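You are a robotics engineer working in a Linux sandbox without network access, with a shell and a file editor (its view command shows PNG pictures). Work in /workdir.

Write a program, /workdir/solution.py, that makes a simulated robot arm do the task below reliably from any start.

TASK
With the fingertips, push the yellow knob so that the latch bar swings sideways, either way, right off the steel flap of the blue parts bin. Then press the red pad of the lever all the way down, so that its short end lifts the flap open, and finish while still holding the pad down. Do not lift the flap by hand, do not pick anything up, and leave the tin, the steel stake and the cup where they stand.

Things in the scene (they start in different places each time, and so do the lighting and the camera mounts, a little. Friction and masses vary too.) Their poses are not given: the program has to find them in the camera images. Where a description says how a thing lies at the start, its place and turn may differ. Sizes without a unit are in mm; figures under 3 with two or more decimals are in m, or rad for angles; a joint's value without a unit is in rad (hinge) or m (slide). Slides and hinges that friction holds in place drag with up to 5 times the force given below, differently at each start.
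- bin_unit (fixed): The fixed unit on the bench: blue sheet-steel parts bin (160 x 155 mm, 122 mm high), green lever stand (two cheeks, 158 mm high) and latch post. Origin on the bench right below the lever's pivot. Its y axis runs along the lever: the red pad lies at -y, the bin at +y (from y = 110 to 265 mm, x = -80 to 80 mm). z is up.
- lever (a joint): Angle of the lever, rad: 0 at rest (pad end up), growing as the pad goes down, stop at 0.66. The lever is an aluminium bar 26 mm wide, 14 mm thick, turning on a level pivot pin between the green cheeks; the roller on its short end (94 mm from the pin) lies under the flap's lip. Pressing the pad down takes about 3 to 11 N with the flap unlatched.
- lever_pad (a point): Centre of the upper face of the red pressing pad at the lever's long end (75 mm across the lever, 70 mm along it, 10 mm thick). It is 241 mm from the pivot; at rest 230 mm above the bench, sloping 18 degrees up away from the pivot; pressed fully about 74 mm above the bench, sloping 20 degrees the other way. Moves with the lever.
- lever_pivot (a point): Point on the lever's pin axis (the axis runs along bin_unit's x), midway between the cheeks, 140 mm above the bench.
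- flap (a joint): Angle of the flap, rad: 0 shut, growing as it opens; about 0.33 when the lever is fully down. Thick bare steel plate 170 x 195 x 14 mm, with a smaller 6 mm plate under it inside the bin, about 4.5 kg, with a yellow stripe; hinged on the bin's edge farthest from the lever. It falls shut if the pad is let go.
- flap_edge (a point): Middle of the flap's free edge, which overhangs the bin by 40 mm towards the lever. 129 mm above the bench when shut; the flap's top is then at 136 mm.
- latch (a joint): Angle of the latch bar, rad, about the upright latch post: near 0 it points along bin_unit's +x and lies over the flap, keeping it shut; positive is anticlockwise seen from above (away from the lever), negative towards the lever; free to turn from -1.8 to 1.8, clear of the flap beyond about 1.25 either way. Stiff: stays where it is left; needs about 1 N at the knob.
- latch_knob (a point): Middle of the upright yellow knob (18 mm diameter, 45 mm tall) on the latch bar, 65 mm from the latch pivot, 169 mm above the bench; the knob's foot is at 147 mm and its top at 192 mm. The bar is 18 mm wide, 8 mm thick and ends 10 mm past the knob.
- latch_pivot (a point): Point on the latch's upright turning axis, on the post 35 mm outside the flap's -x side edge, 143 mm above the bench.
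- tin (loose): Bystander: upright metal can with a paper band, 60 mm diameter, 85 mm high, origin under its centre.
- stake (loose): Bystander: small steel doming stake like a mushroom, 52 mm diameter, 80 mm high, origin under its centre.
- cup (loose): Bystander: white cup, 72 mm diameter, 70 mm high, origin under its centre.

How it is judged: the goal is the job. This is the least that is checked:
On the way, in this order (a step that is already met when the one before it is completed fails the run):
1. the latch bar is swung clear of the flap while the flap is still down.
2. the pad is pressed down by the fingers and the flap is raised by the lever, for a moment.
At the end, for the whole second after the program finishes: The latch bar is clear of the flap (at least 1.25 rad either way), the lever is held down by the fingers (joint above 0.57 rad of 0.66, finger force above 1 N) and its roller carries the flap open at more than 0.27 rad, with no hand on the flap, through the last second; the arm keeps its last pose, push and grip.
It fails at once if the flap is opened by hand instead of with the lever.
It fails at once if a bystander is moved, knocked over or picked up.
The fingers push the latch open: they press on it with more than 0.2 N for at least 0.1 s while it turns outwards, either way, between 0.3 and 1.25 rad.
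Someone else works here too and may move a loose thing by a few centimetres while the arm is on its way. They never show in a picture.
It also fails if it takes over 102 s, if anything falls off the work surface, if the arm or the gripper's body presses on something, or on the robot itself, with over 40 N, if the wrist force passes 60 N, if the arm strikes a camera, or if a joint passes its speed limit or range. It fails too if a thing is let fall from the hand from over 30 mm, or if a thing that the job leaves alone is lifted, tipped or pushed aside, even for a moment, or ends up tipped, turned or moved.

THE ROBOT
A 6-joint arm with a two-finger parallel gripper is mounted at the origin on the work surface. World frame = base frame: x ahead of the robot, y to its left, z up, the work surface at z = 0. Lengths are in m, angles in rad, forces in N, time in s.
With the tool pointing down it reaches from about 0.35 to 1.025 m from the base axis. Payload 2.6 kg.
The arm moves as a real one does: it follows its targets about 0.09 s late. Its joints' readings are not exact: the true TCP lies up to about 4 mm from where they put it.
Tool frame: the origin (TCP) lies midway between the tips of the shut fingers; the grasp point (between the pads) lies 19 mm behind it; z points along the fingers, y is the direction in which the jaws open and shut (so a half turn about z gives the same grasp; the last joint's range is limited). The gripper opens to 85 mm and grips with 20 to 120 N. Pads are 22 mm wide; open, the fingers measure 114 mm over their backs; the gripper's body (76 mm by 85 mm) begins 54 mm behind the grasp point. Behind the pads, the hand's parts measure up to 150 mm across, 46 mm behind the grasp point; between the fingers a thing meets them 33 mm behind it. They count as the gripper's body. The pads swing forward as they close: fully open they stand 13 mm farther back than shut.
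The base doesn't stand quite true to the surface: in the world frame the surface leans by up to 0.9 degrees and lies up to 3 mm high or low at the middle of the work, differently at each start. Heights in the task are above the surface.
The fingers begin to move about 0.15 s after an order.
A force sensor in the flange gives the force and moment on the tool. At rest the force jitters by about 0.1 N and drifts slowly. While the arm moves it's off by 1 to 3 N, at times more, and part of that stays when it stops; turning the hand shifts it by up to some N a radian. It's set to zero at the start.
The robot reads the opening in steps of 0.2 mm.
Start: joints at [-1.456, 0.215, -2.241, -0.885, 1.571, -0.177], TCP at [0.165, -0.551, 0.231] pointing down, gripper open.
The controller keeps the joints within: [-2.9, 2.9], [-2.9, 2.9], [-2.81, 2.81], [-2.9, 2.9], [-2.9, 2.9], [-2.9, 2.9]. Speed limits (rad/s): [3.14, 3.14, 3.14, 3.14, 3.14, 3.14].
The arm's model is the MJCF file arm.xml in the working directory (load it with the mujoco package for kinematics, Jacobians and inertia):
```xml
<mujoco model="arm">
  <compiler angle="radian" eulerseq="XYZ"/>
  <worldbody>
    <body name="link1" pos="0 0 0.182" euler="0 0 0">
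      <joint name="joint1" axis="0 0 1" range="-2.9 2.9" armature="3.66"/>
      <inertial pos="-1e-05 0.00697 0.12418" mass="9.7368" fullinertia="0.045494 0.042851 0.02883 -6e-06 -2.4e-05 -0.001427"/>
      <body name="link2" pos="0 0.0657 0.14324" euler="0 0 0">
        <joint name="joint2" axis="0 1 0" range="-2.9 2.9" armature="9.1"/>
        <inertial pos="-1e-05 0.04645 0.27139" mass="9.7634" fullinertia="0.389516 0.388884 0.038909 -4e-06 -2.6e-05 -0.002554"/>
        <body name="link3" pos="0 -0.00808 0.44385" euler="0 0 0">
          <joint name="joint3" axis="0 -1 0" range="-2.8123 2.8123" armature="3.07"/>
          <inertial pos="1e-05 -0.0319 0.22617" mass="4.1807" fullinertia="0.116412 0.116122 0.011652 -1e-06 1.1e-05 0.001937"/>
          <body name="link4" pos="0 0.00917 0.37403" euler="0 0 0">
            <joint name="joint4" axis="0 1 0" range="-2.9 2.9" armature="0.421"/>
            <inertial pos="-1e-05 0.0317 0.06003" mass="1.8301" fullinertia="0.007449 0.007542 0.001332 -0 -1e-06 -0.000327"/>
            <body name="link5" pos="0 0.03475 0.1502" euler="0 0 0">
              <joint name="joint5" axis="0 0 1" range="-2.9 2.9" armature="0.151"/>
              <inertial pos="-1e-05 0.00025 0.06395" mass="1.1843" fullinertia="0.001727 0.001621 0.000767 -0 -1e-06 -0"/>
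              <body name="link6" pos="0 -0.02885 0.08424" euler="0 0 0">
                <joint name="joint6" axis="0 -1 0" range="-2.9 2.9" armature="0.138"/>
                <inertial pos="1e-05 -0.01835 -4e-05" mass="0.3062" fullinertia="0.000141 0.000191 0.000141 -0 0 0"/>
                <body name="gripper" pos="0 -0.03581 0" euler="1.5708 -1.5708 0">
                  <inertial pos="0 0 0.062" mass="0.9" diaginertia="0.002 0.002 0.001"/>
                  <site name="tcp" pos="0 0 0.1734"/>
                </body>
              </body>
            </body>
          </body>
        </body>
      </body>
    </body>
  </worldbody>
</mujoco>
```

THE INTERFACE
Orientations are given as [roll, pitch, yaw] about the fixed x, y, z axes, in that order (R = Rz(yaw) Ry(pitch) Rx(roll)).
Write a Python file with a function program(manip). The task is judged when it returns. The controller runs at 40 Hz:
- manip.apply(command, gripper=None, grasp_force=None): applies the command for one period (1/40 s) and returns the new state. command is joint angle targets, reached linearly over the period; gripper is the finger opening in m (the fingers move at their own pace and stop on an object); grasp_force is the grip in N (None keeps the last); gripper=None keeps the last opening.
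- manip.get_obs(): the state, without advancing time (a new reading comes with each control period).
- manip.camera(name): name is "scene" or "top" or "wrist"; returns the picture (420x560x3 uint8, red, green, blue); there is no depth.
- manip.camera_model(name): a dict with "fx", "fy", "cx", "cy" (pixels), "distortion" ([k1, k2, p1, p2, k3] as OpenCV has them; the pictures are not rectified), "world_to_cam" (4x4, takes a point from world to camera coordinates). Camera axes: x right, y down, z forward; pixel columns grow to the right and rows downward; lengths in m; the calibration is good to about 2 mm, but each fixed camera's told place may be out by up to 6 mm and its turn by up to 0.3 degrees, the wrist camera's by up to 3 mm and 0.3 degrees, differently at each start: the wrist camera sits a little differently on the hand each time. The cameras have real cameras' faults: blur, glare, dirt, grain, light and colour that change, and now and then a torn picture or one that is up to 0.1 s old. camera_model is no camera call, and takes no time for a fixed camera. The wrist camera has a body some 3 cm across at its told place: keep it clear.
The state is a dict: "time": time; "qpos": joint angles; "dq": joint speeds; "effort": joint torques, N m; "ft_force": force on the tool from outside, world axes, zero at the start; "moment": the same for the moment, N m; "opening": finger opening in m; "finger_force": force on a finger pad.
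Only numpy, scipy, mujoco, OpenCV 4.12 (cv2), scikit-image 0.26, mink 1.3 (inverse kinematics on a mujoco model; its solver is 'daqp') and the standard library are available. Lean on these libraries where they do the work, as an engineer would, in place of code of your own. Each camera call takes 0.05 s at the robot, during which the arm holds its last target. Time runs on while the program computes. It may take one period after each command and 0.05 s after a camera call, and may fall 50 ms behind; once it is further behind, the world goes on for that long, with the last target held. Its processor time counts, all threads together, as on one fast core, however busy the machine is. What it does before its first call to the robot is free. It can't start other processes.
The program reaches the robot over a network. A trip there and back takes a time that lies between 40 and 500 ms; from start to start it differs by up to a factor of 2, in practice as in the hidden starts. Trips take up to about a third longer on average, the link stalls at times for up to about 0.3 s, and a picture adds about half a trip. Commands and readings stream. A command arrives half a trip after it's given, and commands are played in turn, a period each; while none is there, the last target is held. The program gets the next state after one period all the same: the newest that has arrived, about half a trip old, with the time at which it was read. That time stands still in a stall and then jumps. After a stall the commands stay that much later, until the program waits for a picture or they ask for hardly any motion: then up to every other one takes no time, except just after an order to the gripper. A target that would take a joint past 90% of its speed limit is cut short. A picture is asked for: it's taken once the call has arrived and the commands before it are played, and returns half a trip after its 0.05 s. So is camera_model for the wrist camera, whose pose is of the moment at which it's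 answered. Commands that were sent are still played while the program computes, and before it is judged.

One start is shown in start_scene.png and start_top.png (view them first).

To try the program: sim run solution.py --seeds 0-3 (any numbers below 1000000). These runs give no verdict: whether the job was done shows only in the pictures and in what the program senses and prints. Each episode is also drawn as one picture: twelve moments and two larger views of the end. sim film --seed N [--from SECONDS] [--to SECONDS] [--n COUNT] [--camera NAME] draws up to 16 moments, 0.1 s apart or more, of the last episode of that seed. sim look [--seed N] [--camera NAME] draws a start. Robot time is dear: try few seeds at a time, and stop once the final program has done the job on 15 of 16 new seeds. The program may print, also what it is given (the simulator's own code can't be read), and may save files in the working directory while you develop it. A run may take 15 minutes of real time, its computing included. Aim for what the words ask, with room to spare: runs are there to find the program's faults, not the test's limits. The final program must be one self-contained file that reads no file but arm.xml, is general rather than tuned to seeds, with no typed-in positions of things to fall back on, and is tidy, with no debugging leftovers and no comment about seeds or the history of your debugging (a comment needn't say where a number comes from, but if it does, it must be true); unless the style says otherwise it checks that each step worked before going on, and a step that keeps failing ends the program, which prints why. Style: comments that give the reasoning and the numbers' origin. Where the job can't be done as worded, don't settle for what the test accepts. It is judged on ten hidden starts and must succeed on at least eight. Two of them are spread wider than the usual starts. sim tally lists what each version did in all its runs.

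View /workdir/start_scene.png

View /workdir/start_top.png

```bash
cd /workdir; ls -la; cat arm.xml; sim --help; nproc
```

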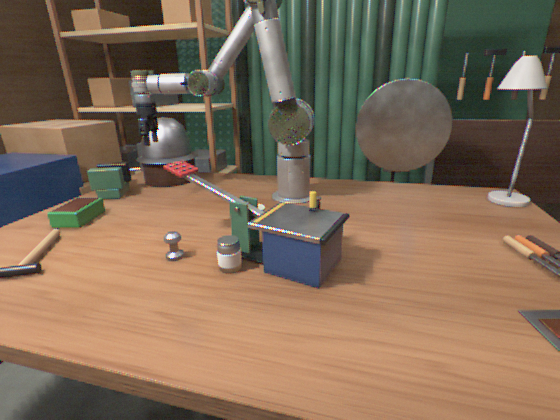

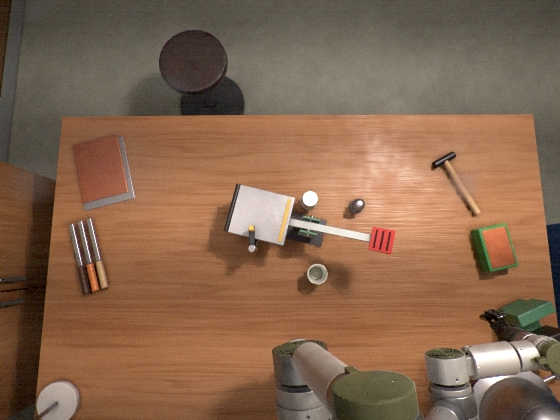

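```text
total 736
drwxr-xr-x  3 agent agent   4096 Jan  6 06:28 .
drwxr-xr-x 23 root  root    4096 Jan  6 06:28 ..
-rw-r--r--  1 agent agent   2092 Jan  1  1970 arm.xml
drwxr-xr-x  2 agent agent   4096 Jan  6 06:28 pics
-rw-r--r--  1 agent agent 363690 Jan  1  1970 start_scene.png
-rw-r--r--  1 agent agent 369190 Jan  1  1970 start_top.png
<mujoco model="arm">
  <compiler angle="radian" eulerseq="XYZ"/>
  <worldbody>
    <body name="link1" pos="0 0 0.182" euler="0 0 0">
      <joint name="joint1" axis="0 0 1" range="-2.9 2.9" armature="3.66"/>
      <inertial pos="-1e-05 0.00697 0.12418" mass="9.7368" fullinertia="0.045494 0.042851 0.02883 -6e-06 -2.4e-05 -0.001427"/>
      <body name="link2" pos="0 0.0657 0.14324" euler="0 0 0">
        <joint name="joint2" axis="0 1 0" range="-2.9 2.9" armature="9.1"/>
        <inertial pos="-1e-05 0.04645 0.27139" mass="9.7634" fullinertia="0.389516 0.388884 0.038909 -4e-06 -2.6e-05 -0.002554"/>
        <body name="link3" pos="0 -0.00808 0.44385" euler="0 0 0">
          <joint name="joint3" axis="0 -1 0" range="-2.8123 2.8123" armature="3.07"/>
          <inertial pos="1e-05 -0.0319 0.22617" mass="4.1807" fullinertia="0.116412 0.116122 0.011652 -1e-06 1.1e-05 0.001937"/>
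          <body name="link4" pos="0 0.00917 0.37403" euler="0 0 0">
            <joint name="joint4" axis="0 1 0" range="-2.9 2.9" armature="0.421"/>
            <inertial pos="-1e-05 0.0317 0.06003" mass="1.8301" fullinertia="0.007449 0.007542 0.001332 -0 -1e-06 -0.000327"/>
            <body name="link5" pos="0 0.03475 0.1502" euler="0 0 0">
              <joint name="joint5" axis="0 0 1" range="-2.9 2.9" armature="0.151"/>
              <inertial pos="-1e-05 0.00025 0.06395" mass="1.1843" fullinertia="0.001727 0.001621 0.000767 -0 -1e-06 -0"/>
              <body name="link6" pos="0 -0.02885 0.08424" euler="0 0 0">
                <joint name="joint6" axis="0 -1 0" range="-2.9 2.9" armature="0.138"/>
                <inertial pos="1e-05 -0.01835 -4e-05" mass="0.3062" fullinertia="0.000141 0.000191 0.000141 -0 0 0"/>
                <body name="gripper" pos="0 -0.03581 0" euler="1.5708 -1.5708 0">
                  <inertial pos="0 0 0.062" mass="0.9" diaginertia="0.002 0.002 0.001"/>
                  <site name="tcp" pos="0 0 0.1734"/>
                </body>
              </body>
            </body>
          </body>
        </body>
      </body>
    </body>
  </worldbody>
</mujoco>usage: sim [-h] {run,look,film,tally} ...

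positional arguments:
  {run,look,film,tally}

options:
  -h, --help            show this help message and exit
4
```

```bash
cd /workdir; sim run -h; sim look -h; sim film -h; sim tally; ls pics; for s in 1 2 3; do sim look --seed $s --camera top; done; sim look --seed 1 --camera wrist
```

```text
usage: sim run [-h] [--seeds SEEDS] [--film] program

positional arguments:
  program

options:
  -h, --help     show this help message and exit
  --seeds SEEDS
  --film
usage: sim look [-h] [--seed SEED] [--camera CAMERA]

options:
  -h, --help       show this help message and exit
  --seed SEED
  --camera CAMERA
usage: sim film [-h] [--seed SEED] [--from START] [--to STOP] [--n N]
                [--camera CAMERA]

options:
  -h, --help       show this help message and exit
  --seed SEED
  --from START
  --to STOP
  --n N
  --camera CAMERA
no runs yet
picture: /workdir/pics/look_1.png
picture: /workdir/pics/look_2.png
picture: /workdir/pics/look_3.png
picture: /workdir/pics/look_4.png
```

```bash
cd /workdir; for s in 4 5 6 7 8 9; do sim look --seed $s --camera top; done; python -c "
import cv2,numpy as np
im=[cv2.imread(f'pics/look_{i}.png') for i in [1,2,3,5,6,7,8,9,10]]
print([i.shape for i in im])
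cv2.imwrite('m.png',np.vstack([np.hstack(im[i:i+3]) for i in (0,3,6)]))"
```

View /workdir/m.png

View /workdir/pics/look_4.png

```text
picture: /workdir/pics/look_5.png
picture: /workdir/pics/look_6.png
picture: /workdir/pics/look_7.png
picture: /workdir/pics/look_8.png
picture: /workdir/pics/look_9.png
picture: /workdir/pics/look_10.png
[(420, 560, 3), (420, 560, 3), (420, 560, 3), (420, 560, 3), (420, 560, 3), (420, 560, 3), (420, 560, 3), (420, 560, 3), (420, 560, 3)]
```

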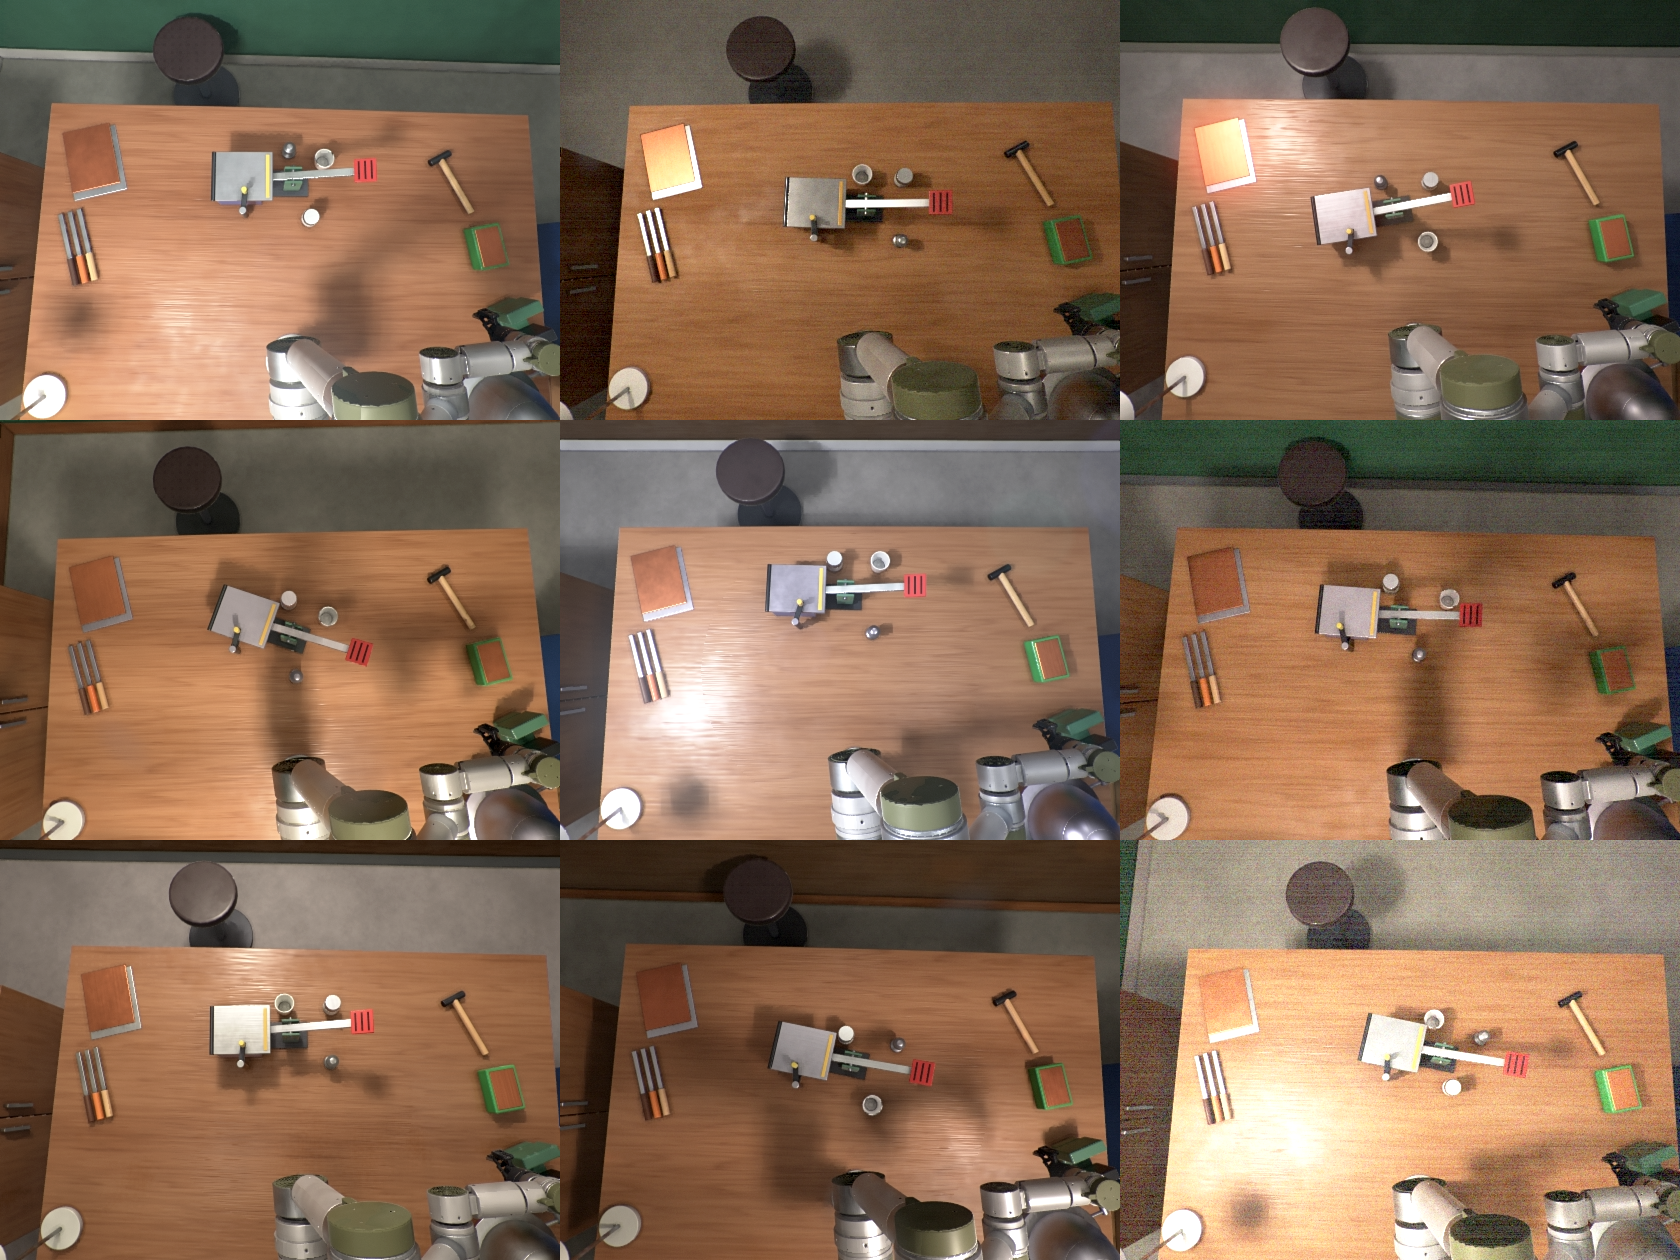

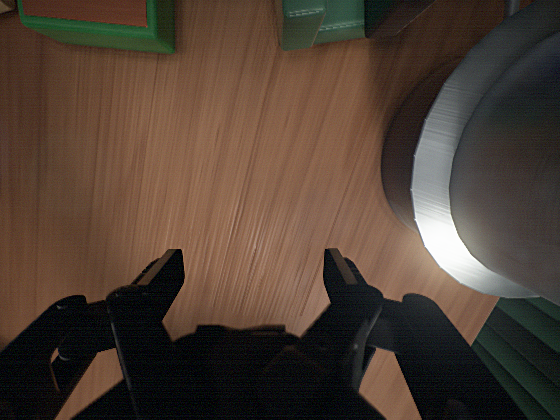

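```bash
cd /workdir; mkdir -p d; cat > probe.py <<'E'
import numpy as np, pickle, mujoco, time
def program(manip):
    o=manip.get_obs(); print(o)
    D={}
    for n in ['top','scene','wrist']:
        D[n]=(manip.camera(n),manip.camera_model(n)); print(n,D[n][1],manip.get_obs()['time'])
    D['obs']=o
    pickle.dump(D,open('d/p0.pkl','wb'))
E
sim run probe.py --seeds 1; python -c "
import pickle,numpy as np,mujoco
np.set_printoptions(precision=4,suppress=True)
D=pickle.load(open('d/p0.pkl','rb'))
m=mujoco.MjModel.from_xml_path('arm.xml');d=mujoco.MjData(m);d.qpos[:]=D['obs']['qpos'];mujoco.mj_forward(m,d)
T=np.eye(4);T[:3,:3]=d.site_xmat[0].reshape(3,3);T[:3,3]=d.site_xpos[0];print(T)
for n in ['top','scene','wrist']: print(np.linalg.inv(D[n][1]['world_to_cam']))
print(np.linalg.inv(T)@np.linalg.inv(D['wrist'][1]['world_to_cam']))
"
```

```text
seed 1: ran (3.68 s)
  peaks (forces smoothed over 0.04 s; joint_speed as a share of its limit): {'wrist_N': 0.05, 'joint_speed': 0.0}
  printed:
    {'time': 0.0, 'qpos': array([-1.45659722,  0.21506058, -2.24105513, -0.88054293,  1.57077574,
           -0.17748932]), 'dq': array([ 2.45790386e-04,  7.75760722e-05, -2.29705014e-03, -3.18478456e-04,
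            3.87079165e-03,  2.63373803e-03]), 'effort': array([ 3.08033181e-01, -5.71591625e+01,  3.13765959e+01, -6.58253285e+00,
            2.66182955e-02,  3.64160811e-03]), 'ft_force': array([0., 0., 0.]), 'moment': array([0.00539749, 0.00359812, 0.00203383]), 'finger_force': 0.0, 'opening': 0.085455}
    top {'fx': 343.35875000000004, 'fy': 342.92125000000004, 'cx': 282.20374999999996, 'cy': 209.5175, 'distortion': array([-5.412e-02,  6.110e-02, -9.800e-04, -9.000e-05, -2.060e-02]), 'world_to_cam': array([[ 0.01458366, -0.99954302,  0.02647766,  0.04146597],
           [-0.9940065 , -0.01736201, -0.10793349,  0.54305865],
           [ 0.10834388, -0.0247449 , -0.99380546,  1.23183647],
           [ 0.        ,  0.        ,  0.        ,  1.        ]])} 0.45
    scene {'fx': 320.55625000000003, 'fy': 320.6525, 'cx': 281.67, 'cy': 203.83875, 'distortion': array([-0.0326 ,  0.03686, -0.00016, -0.00024, -0.01284]), 'world_to_cam': array([[-0.28699607,  0.95779864, -0.01596936,  0.10575864],
           [ 0.39664263,  0.10364304, -0.91210347, -0.10037887],
           [-0.87195635, -0.26810424, -0.40964891,  1.36039653],
           [ 0.        ,  0.        ,  0.        ,  1.        ]])} 1.0667
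    wrist {'fx': 234.95499999999996, 'fy': 251.72, 'cx': 270.365, 'cy': 205.3, 'distortion': array([0., 0., 0., 0., 0.]), 'world_to_cam': array([[-0.95757479, -0.28818138, -0.00141797, -0.00796603],
           [-0.2771033 ,  0.91939069,  0.27916756,  0.51444373],
           [-0.07914723,  0.26771674, -0.96024136,  0.53653845],
           [ 0.        ,  0.        ,  0.        ,  1.        ]])} 2.1667
1 run
[[ 0.2876 -0.9578 -0.0006  0.1652]
 [-0.9577 -0.2876  0.0047 -0.5495]
 [-0.0047 -0.0008 -1.      0.2301]
 [ 0.      0.      0.      1.    ]]
[[ 0.0146 -0.994   0.1083  0.4057]
 [-0.9995 -0.0174 -0.0247  0.0814]
 [ 0.0265 -0.1079 -0.9938  1.2817]
 [ 0.      0.      0.      1.    ]]
[[-0.287   0.3966 -0.872   1.2564]
 [ 0.9578  0.1036 -0.2681  0.2738]
 [-0.016  -0.9121 -0.4096  0.4674]
 [ 0.      0.      0.      1.    ]]
[[-0.9576 -0.2771 -0.0791  0.1774]
 [-0.2882  0.9194  0.2677 -0.6189]
 [-0.0014  0.2792 -0.9602  0.3716]
 [ 0.      0.      0.      1.    ]]
[[ 0.0006 -0.9615 -0.2746  0.0693]
 [ 1.      0.0008 -0.0004  0.0082]
 [ 0.0006 -0.2746  0.9615 -0.1418]
 [ 0.      0.      0.      1.    ]]
```

```bash
cd /workdir; python -c "
import cv2,numpy as np
im=[cv2.imread(f'pics/look_{i}.png')[120:260,190:410] for i in [1,2,3,5,6,7,8,9,10]]
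im=[cv2.resize(i,None,fx=3,fy=3,interpolation=cv2.INTER_CUBIC) for i in im]
cv2.imwrite('m.png',np.vstack([np.hstack(im[i:i+3]) for i in (0,3,6)]))
cv2.imwrite('m2.png',cv2.resize(cv2.imread('start_scene.png')[140:300,150:370],None,fx=5,fy=5,interpolation=cv2.INTER_CUBIC))
"
```

View /workdir/m.png

View /workdir/m2.png

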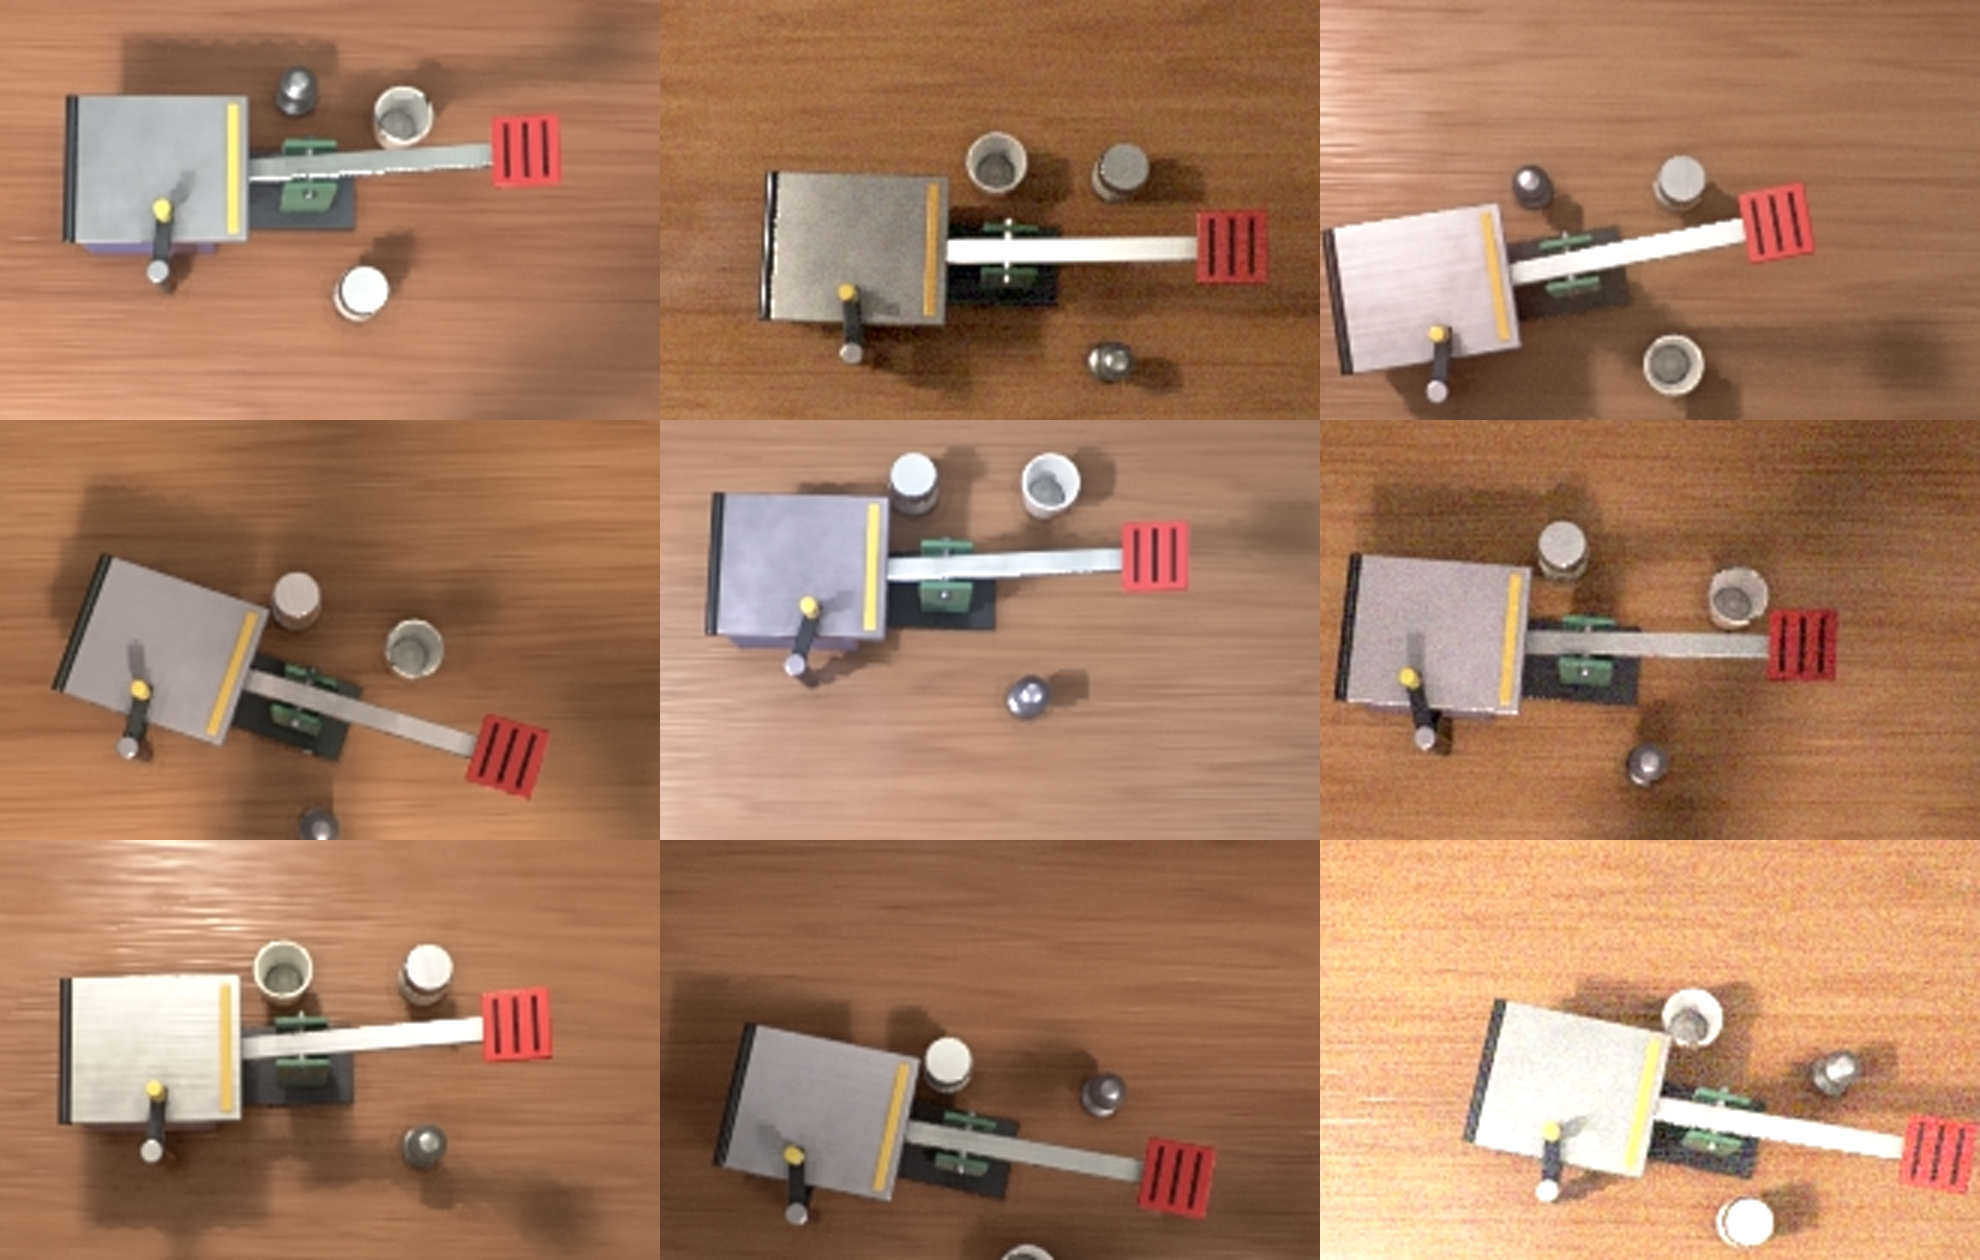

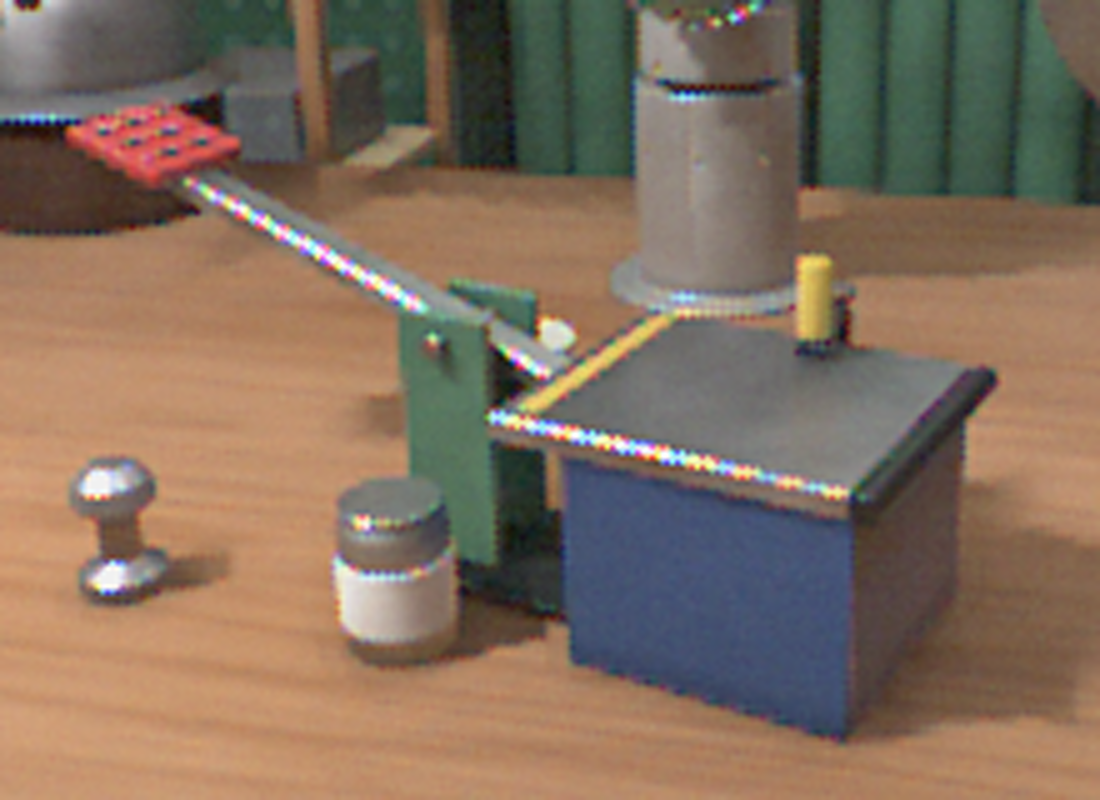

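```bash
cd /workdir; cat > base.py <<'E'
import cv2, mink, mujoco, numpy as np
from scipy.optimize import minimize, least_squares
from scipy.spatial.transform import Rotation
from scipy.ndimage import map_coordinates
from skimage.feature import peak_local_max
DT=0.025
def rot_z(a): return Rotation.from_euler('z',a).as_matrix()
def to_world(pose,p): return np.asarray(p)@rot_z(pose[3]).T+pose[:3]
def pad_point(angle,across=0.,along=0.):
    s=np.radians(18)-angle; r=0.240+np.asarray(along)
    return np.stack(np.broadcast_arrays(across,-(r*np.cos(s)-0.017*np.sin(s)),0.140+r*np.sin(s)+0.017*np.cos(s)),-1)
class View:
    def __init__(s,img,m):
        s.img=img; s.K=np.array([[m['fx'],0,m['cx']],[0,m['fy'],m['cy']],[0,0,1.]]); s.D=np.asarray(m['distortion'],float); s.T=np.asarray(m['world_to_cam'])
        s.eye=np.linalg.inv(s.T)[:3,3]
        r,g,b=cv2.split(cv2.GaussianBlur(img.astype(np.float32),(0,0),0.8)); t=r+g+b+30
        s.red=(r-2*g+b)/t; s.yellow=(np.minimum(r,g)-b)/t; s.warm=(r-b)/t
    def project(s,p):
        p=np.asarray(p,float); c=p.reshape(-1,3)@s.T[:3,:3].T+s.T[:3,3]
        x,y=(c[:,:2]/c[:,2:]).T; k1,k2,p1,p2,k3=s.D; r2=x*x+y*y; k=1+r2*(k1+r2*(k2+r2*k3))
        u=x*k+2*p1*x*y+p2*(r2+2*x*x); v=y*k+p1*(r2+2*y*y)+2*p2*x*y
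        return np.stack([u*s.K[0,0]+s.K[0,2],v*s.K[1,1]+s.K[1,2]],-1).reshape(p.shape[:-1]+(2,))
    def sample(s,ch,p):
        uv=s.project(p); return map_coordinates(ch,[uv[...,1],uv[...,0]],order=1,mode='nearest')
    def back(s,uv,z):
        n=cv2.undistortPoints(np.asarray(uv,float).reshape(-1,1,2),s.K,s.D).reshape(-1,2)
        d=np.c_[n,np.ones(len(n))]@s.T[:3,:3]
        return s.eye+d*((z-s.eye[2])/d[:,2])[:,None]
def grid(xs,ys,z): return np.array([(x,y,z) for x in xs for y in ys])
PIN=np.array([pad_point(0,a,b) for a in np.linspace(-.032,.032,5) for b in np.linspace(-.03,.03,9)])
POUT=np.array([pad_point(0,*p) for t in np.linspace(-.03,.03,5) for p in [(-.045,t),(.045,t),(t,-.043),(t,.043)]])
xs=np.linspace(-.065,.065,9)
SIN=grid(xs,[.084],.136); SOUT=grid(xs,[.105,.12],.136)
FIN=grid(np.linspace(-.075,.075,4),np.linspace(.11,.25,5),.136); FOUT=grid([-.11,.1],np.linspace(.08,.25,6),.136)
def cues(v,pose):
    m=lambda ch,p:v.sample(ch,to_world(pose,p)).mean()
    return np.array([m(v.red,PIN)-m(v.red,POUT),m(v.yellow,SIN)-m(v.yellow,SOUT),m(v.warm,FOUT)-m(v.warm,FIN)])
def coarse(v):
    r=cv2.blur(v.red,(17,17))-cv2.blur(v.red,(41,41))
    pk=peak_local_max(r,min_distance=10,num_peaks=6)[:,::-1]
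    best=[]
    sc=lambda p:np.prod(np.maximum(cues(v,p),1e-3))**(1/3)
    for c in v.back(pk,.23):
        for yaw in np.radians(np.arange(-180,180,4)):
            p=np.r_[c-rot_z(yaw)@pad_point(0),yaw]; p[2]=0; best.append((sc(p),p))
    best.sort(key=lambda t:-t[0]); p=best[0][1]
    f=lambda x:np.array([x[0],x[1],0,x[2]])
    x0=p[[0,1,3]]
    r=minimize(lambda x:-sc(f(x)),x0,method='Nelder-Mead',options=dict(initial_simplex=np.vstack([x0,x0+np.diag([.005,.005,.02])]),xatol=3e-4,fatol=1e-4))
    return f(r.x),cues(v,f(r.x))
class Arm:
    def __init__(s,manip):
        s.m=manip; s.model=mujoco.MjModel.from_xml_path('arm.xml'); s.cfg=mink.Configuration(s.model)
        s.task=mink.FrameTask('tcp','site',1.,.3); s.obs=manip.get_obs(); s.q=np.array(s.obs['qpos']); s.log=[]
        T=s.fk(s.q); s.pos=T[:3,3].copy(); s.yaw=np.arctan2(T[1,0],T[0,0])
    def fk(s,q):
        s.cfg.update(q); return s.cfg.get_transform_frame_to_world('tcp','site').as_matrix()
    def ik(s,p,yaw,q):
        s.cfg.update(q); s.task.set_target(mink.SE3.from_rotation_and_translation(mink.SO3.from_rpy_radians(np.pi,0,yaw),p))
        for _ in range(20):
            s.cfg.integrate_inplace(mink.solve_ik(s.cfg,[s.task],1.,'daqp',damping=1e-6),1.)
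            if np.linalg.norm(s.task.compute_error(s.cfg))<1e-5: break
        return s.cfg.q.copy()
    def step(s,q,g=None):
        s.q=q; s.obs=s.m.apply(q,g); s.log.append((q,s.obs))
    def move(s,p,yaw,T,g=None):
        p0,y0=s.pos,s.yaw; n=int(T/DT)
        for i in range(1,n+1):
            t=i/n;u=t**3*(10-15*t+6*t*t); s.pos=p0+(np.asarray(p)-p0)*u; s.yaw=y0+(yaw-y0)*u
            s.step(s.ik(s.pos,s.yaw,s.q),g); g=None
    def hold(s,T):
        for _ in range(int(T/DT)): s.step(s.q)
E
cat > t1.py <<'E'
from base import *
import pickle,time
D=pickle.load(open('d/p0.pkl','rb'))
for i in [1,2,3,5,6,7,8,9,10]:
    v=View(cv2.imread(f'pics/look_{i}.png')[...,::-1],D['top'][1]); t=time.time();print(np.round(np.r_[coarse(v)],3),time.time()-t)
E
python t1.py
cat base.py > probe.py; cat >> probe.py <<'E'
import pickle
def program(manip):
    a=Arm(manip); S=[]
    def shot(n):
        i=manip.camera(n); m=manip.camera_model(n); S.append((n,i,m,manip.get_obs(),a.q)); return View(i,m)
    pose,c=coarse(shot('top')); shot('scene'); print(pose,c)
    a.move(a.pos+[0,0,.15],a.yaw,1.2,0.)
    for p,y in [((-.03,-.223,.33),0),((-.04,0,.36),0),((-.06,.16,.30),0),((-.08,.17,.24),0),((-.08,.17,.24),1.5),((-.08,.17,.24),-1.5)]:
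        a.move(to_world(pose,p),pose[3]+y,3 if len(S)==2 else 2); a.hold(.4); shot('wrist')
    pickle.dump((pose,S,a.log),open('d/s_%d.pkl'%int(abs(pose[0]*1e3)),'wb'))
E
```

```text
[0.647 0.022 0.    0.019 0.233 0.151 0.194] 0.1938612461090088
[ 0.554 -0.025  0.    -0.019  0.233  0.114  0.219] 0.18629980087280273
[0.535 0.085 0.    0.169 0.201 0.117 0.163] 0.18030285835266113
[ 0.524  0.025  0.    -0.314  0.248  0.13   0.2  ] 0.18283319473266602
[ 0.668  0.047  0.    -0.012  0.207  0.15   0.157] 0.1796419620513916
[ 0.583  0.068  0.    -0.056  0.291  0.14   0.223] 0.1834721565246582
[0.606 0.028 0.    0.031 0.241 0.116 0.173] 0.18370747566223145
[ 0.495  0.024  0.    -0.189  0.269  0.139  0.214] 0.1838088035583496
[ 0.523 -0.079  0.    -0.192  0.189  0.122  0.151] 0.1879880428314209
```

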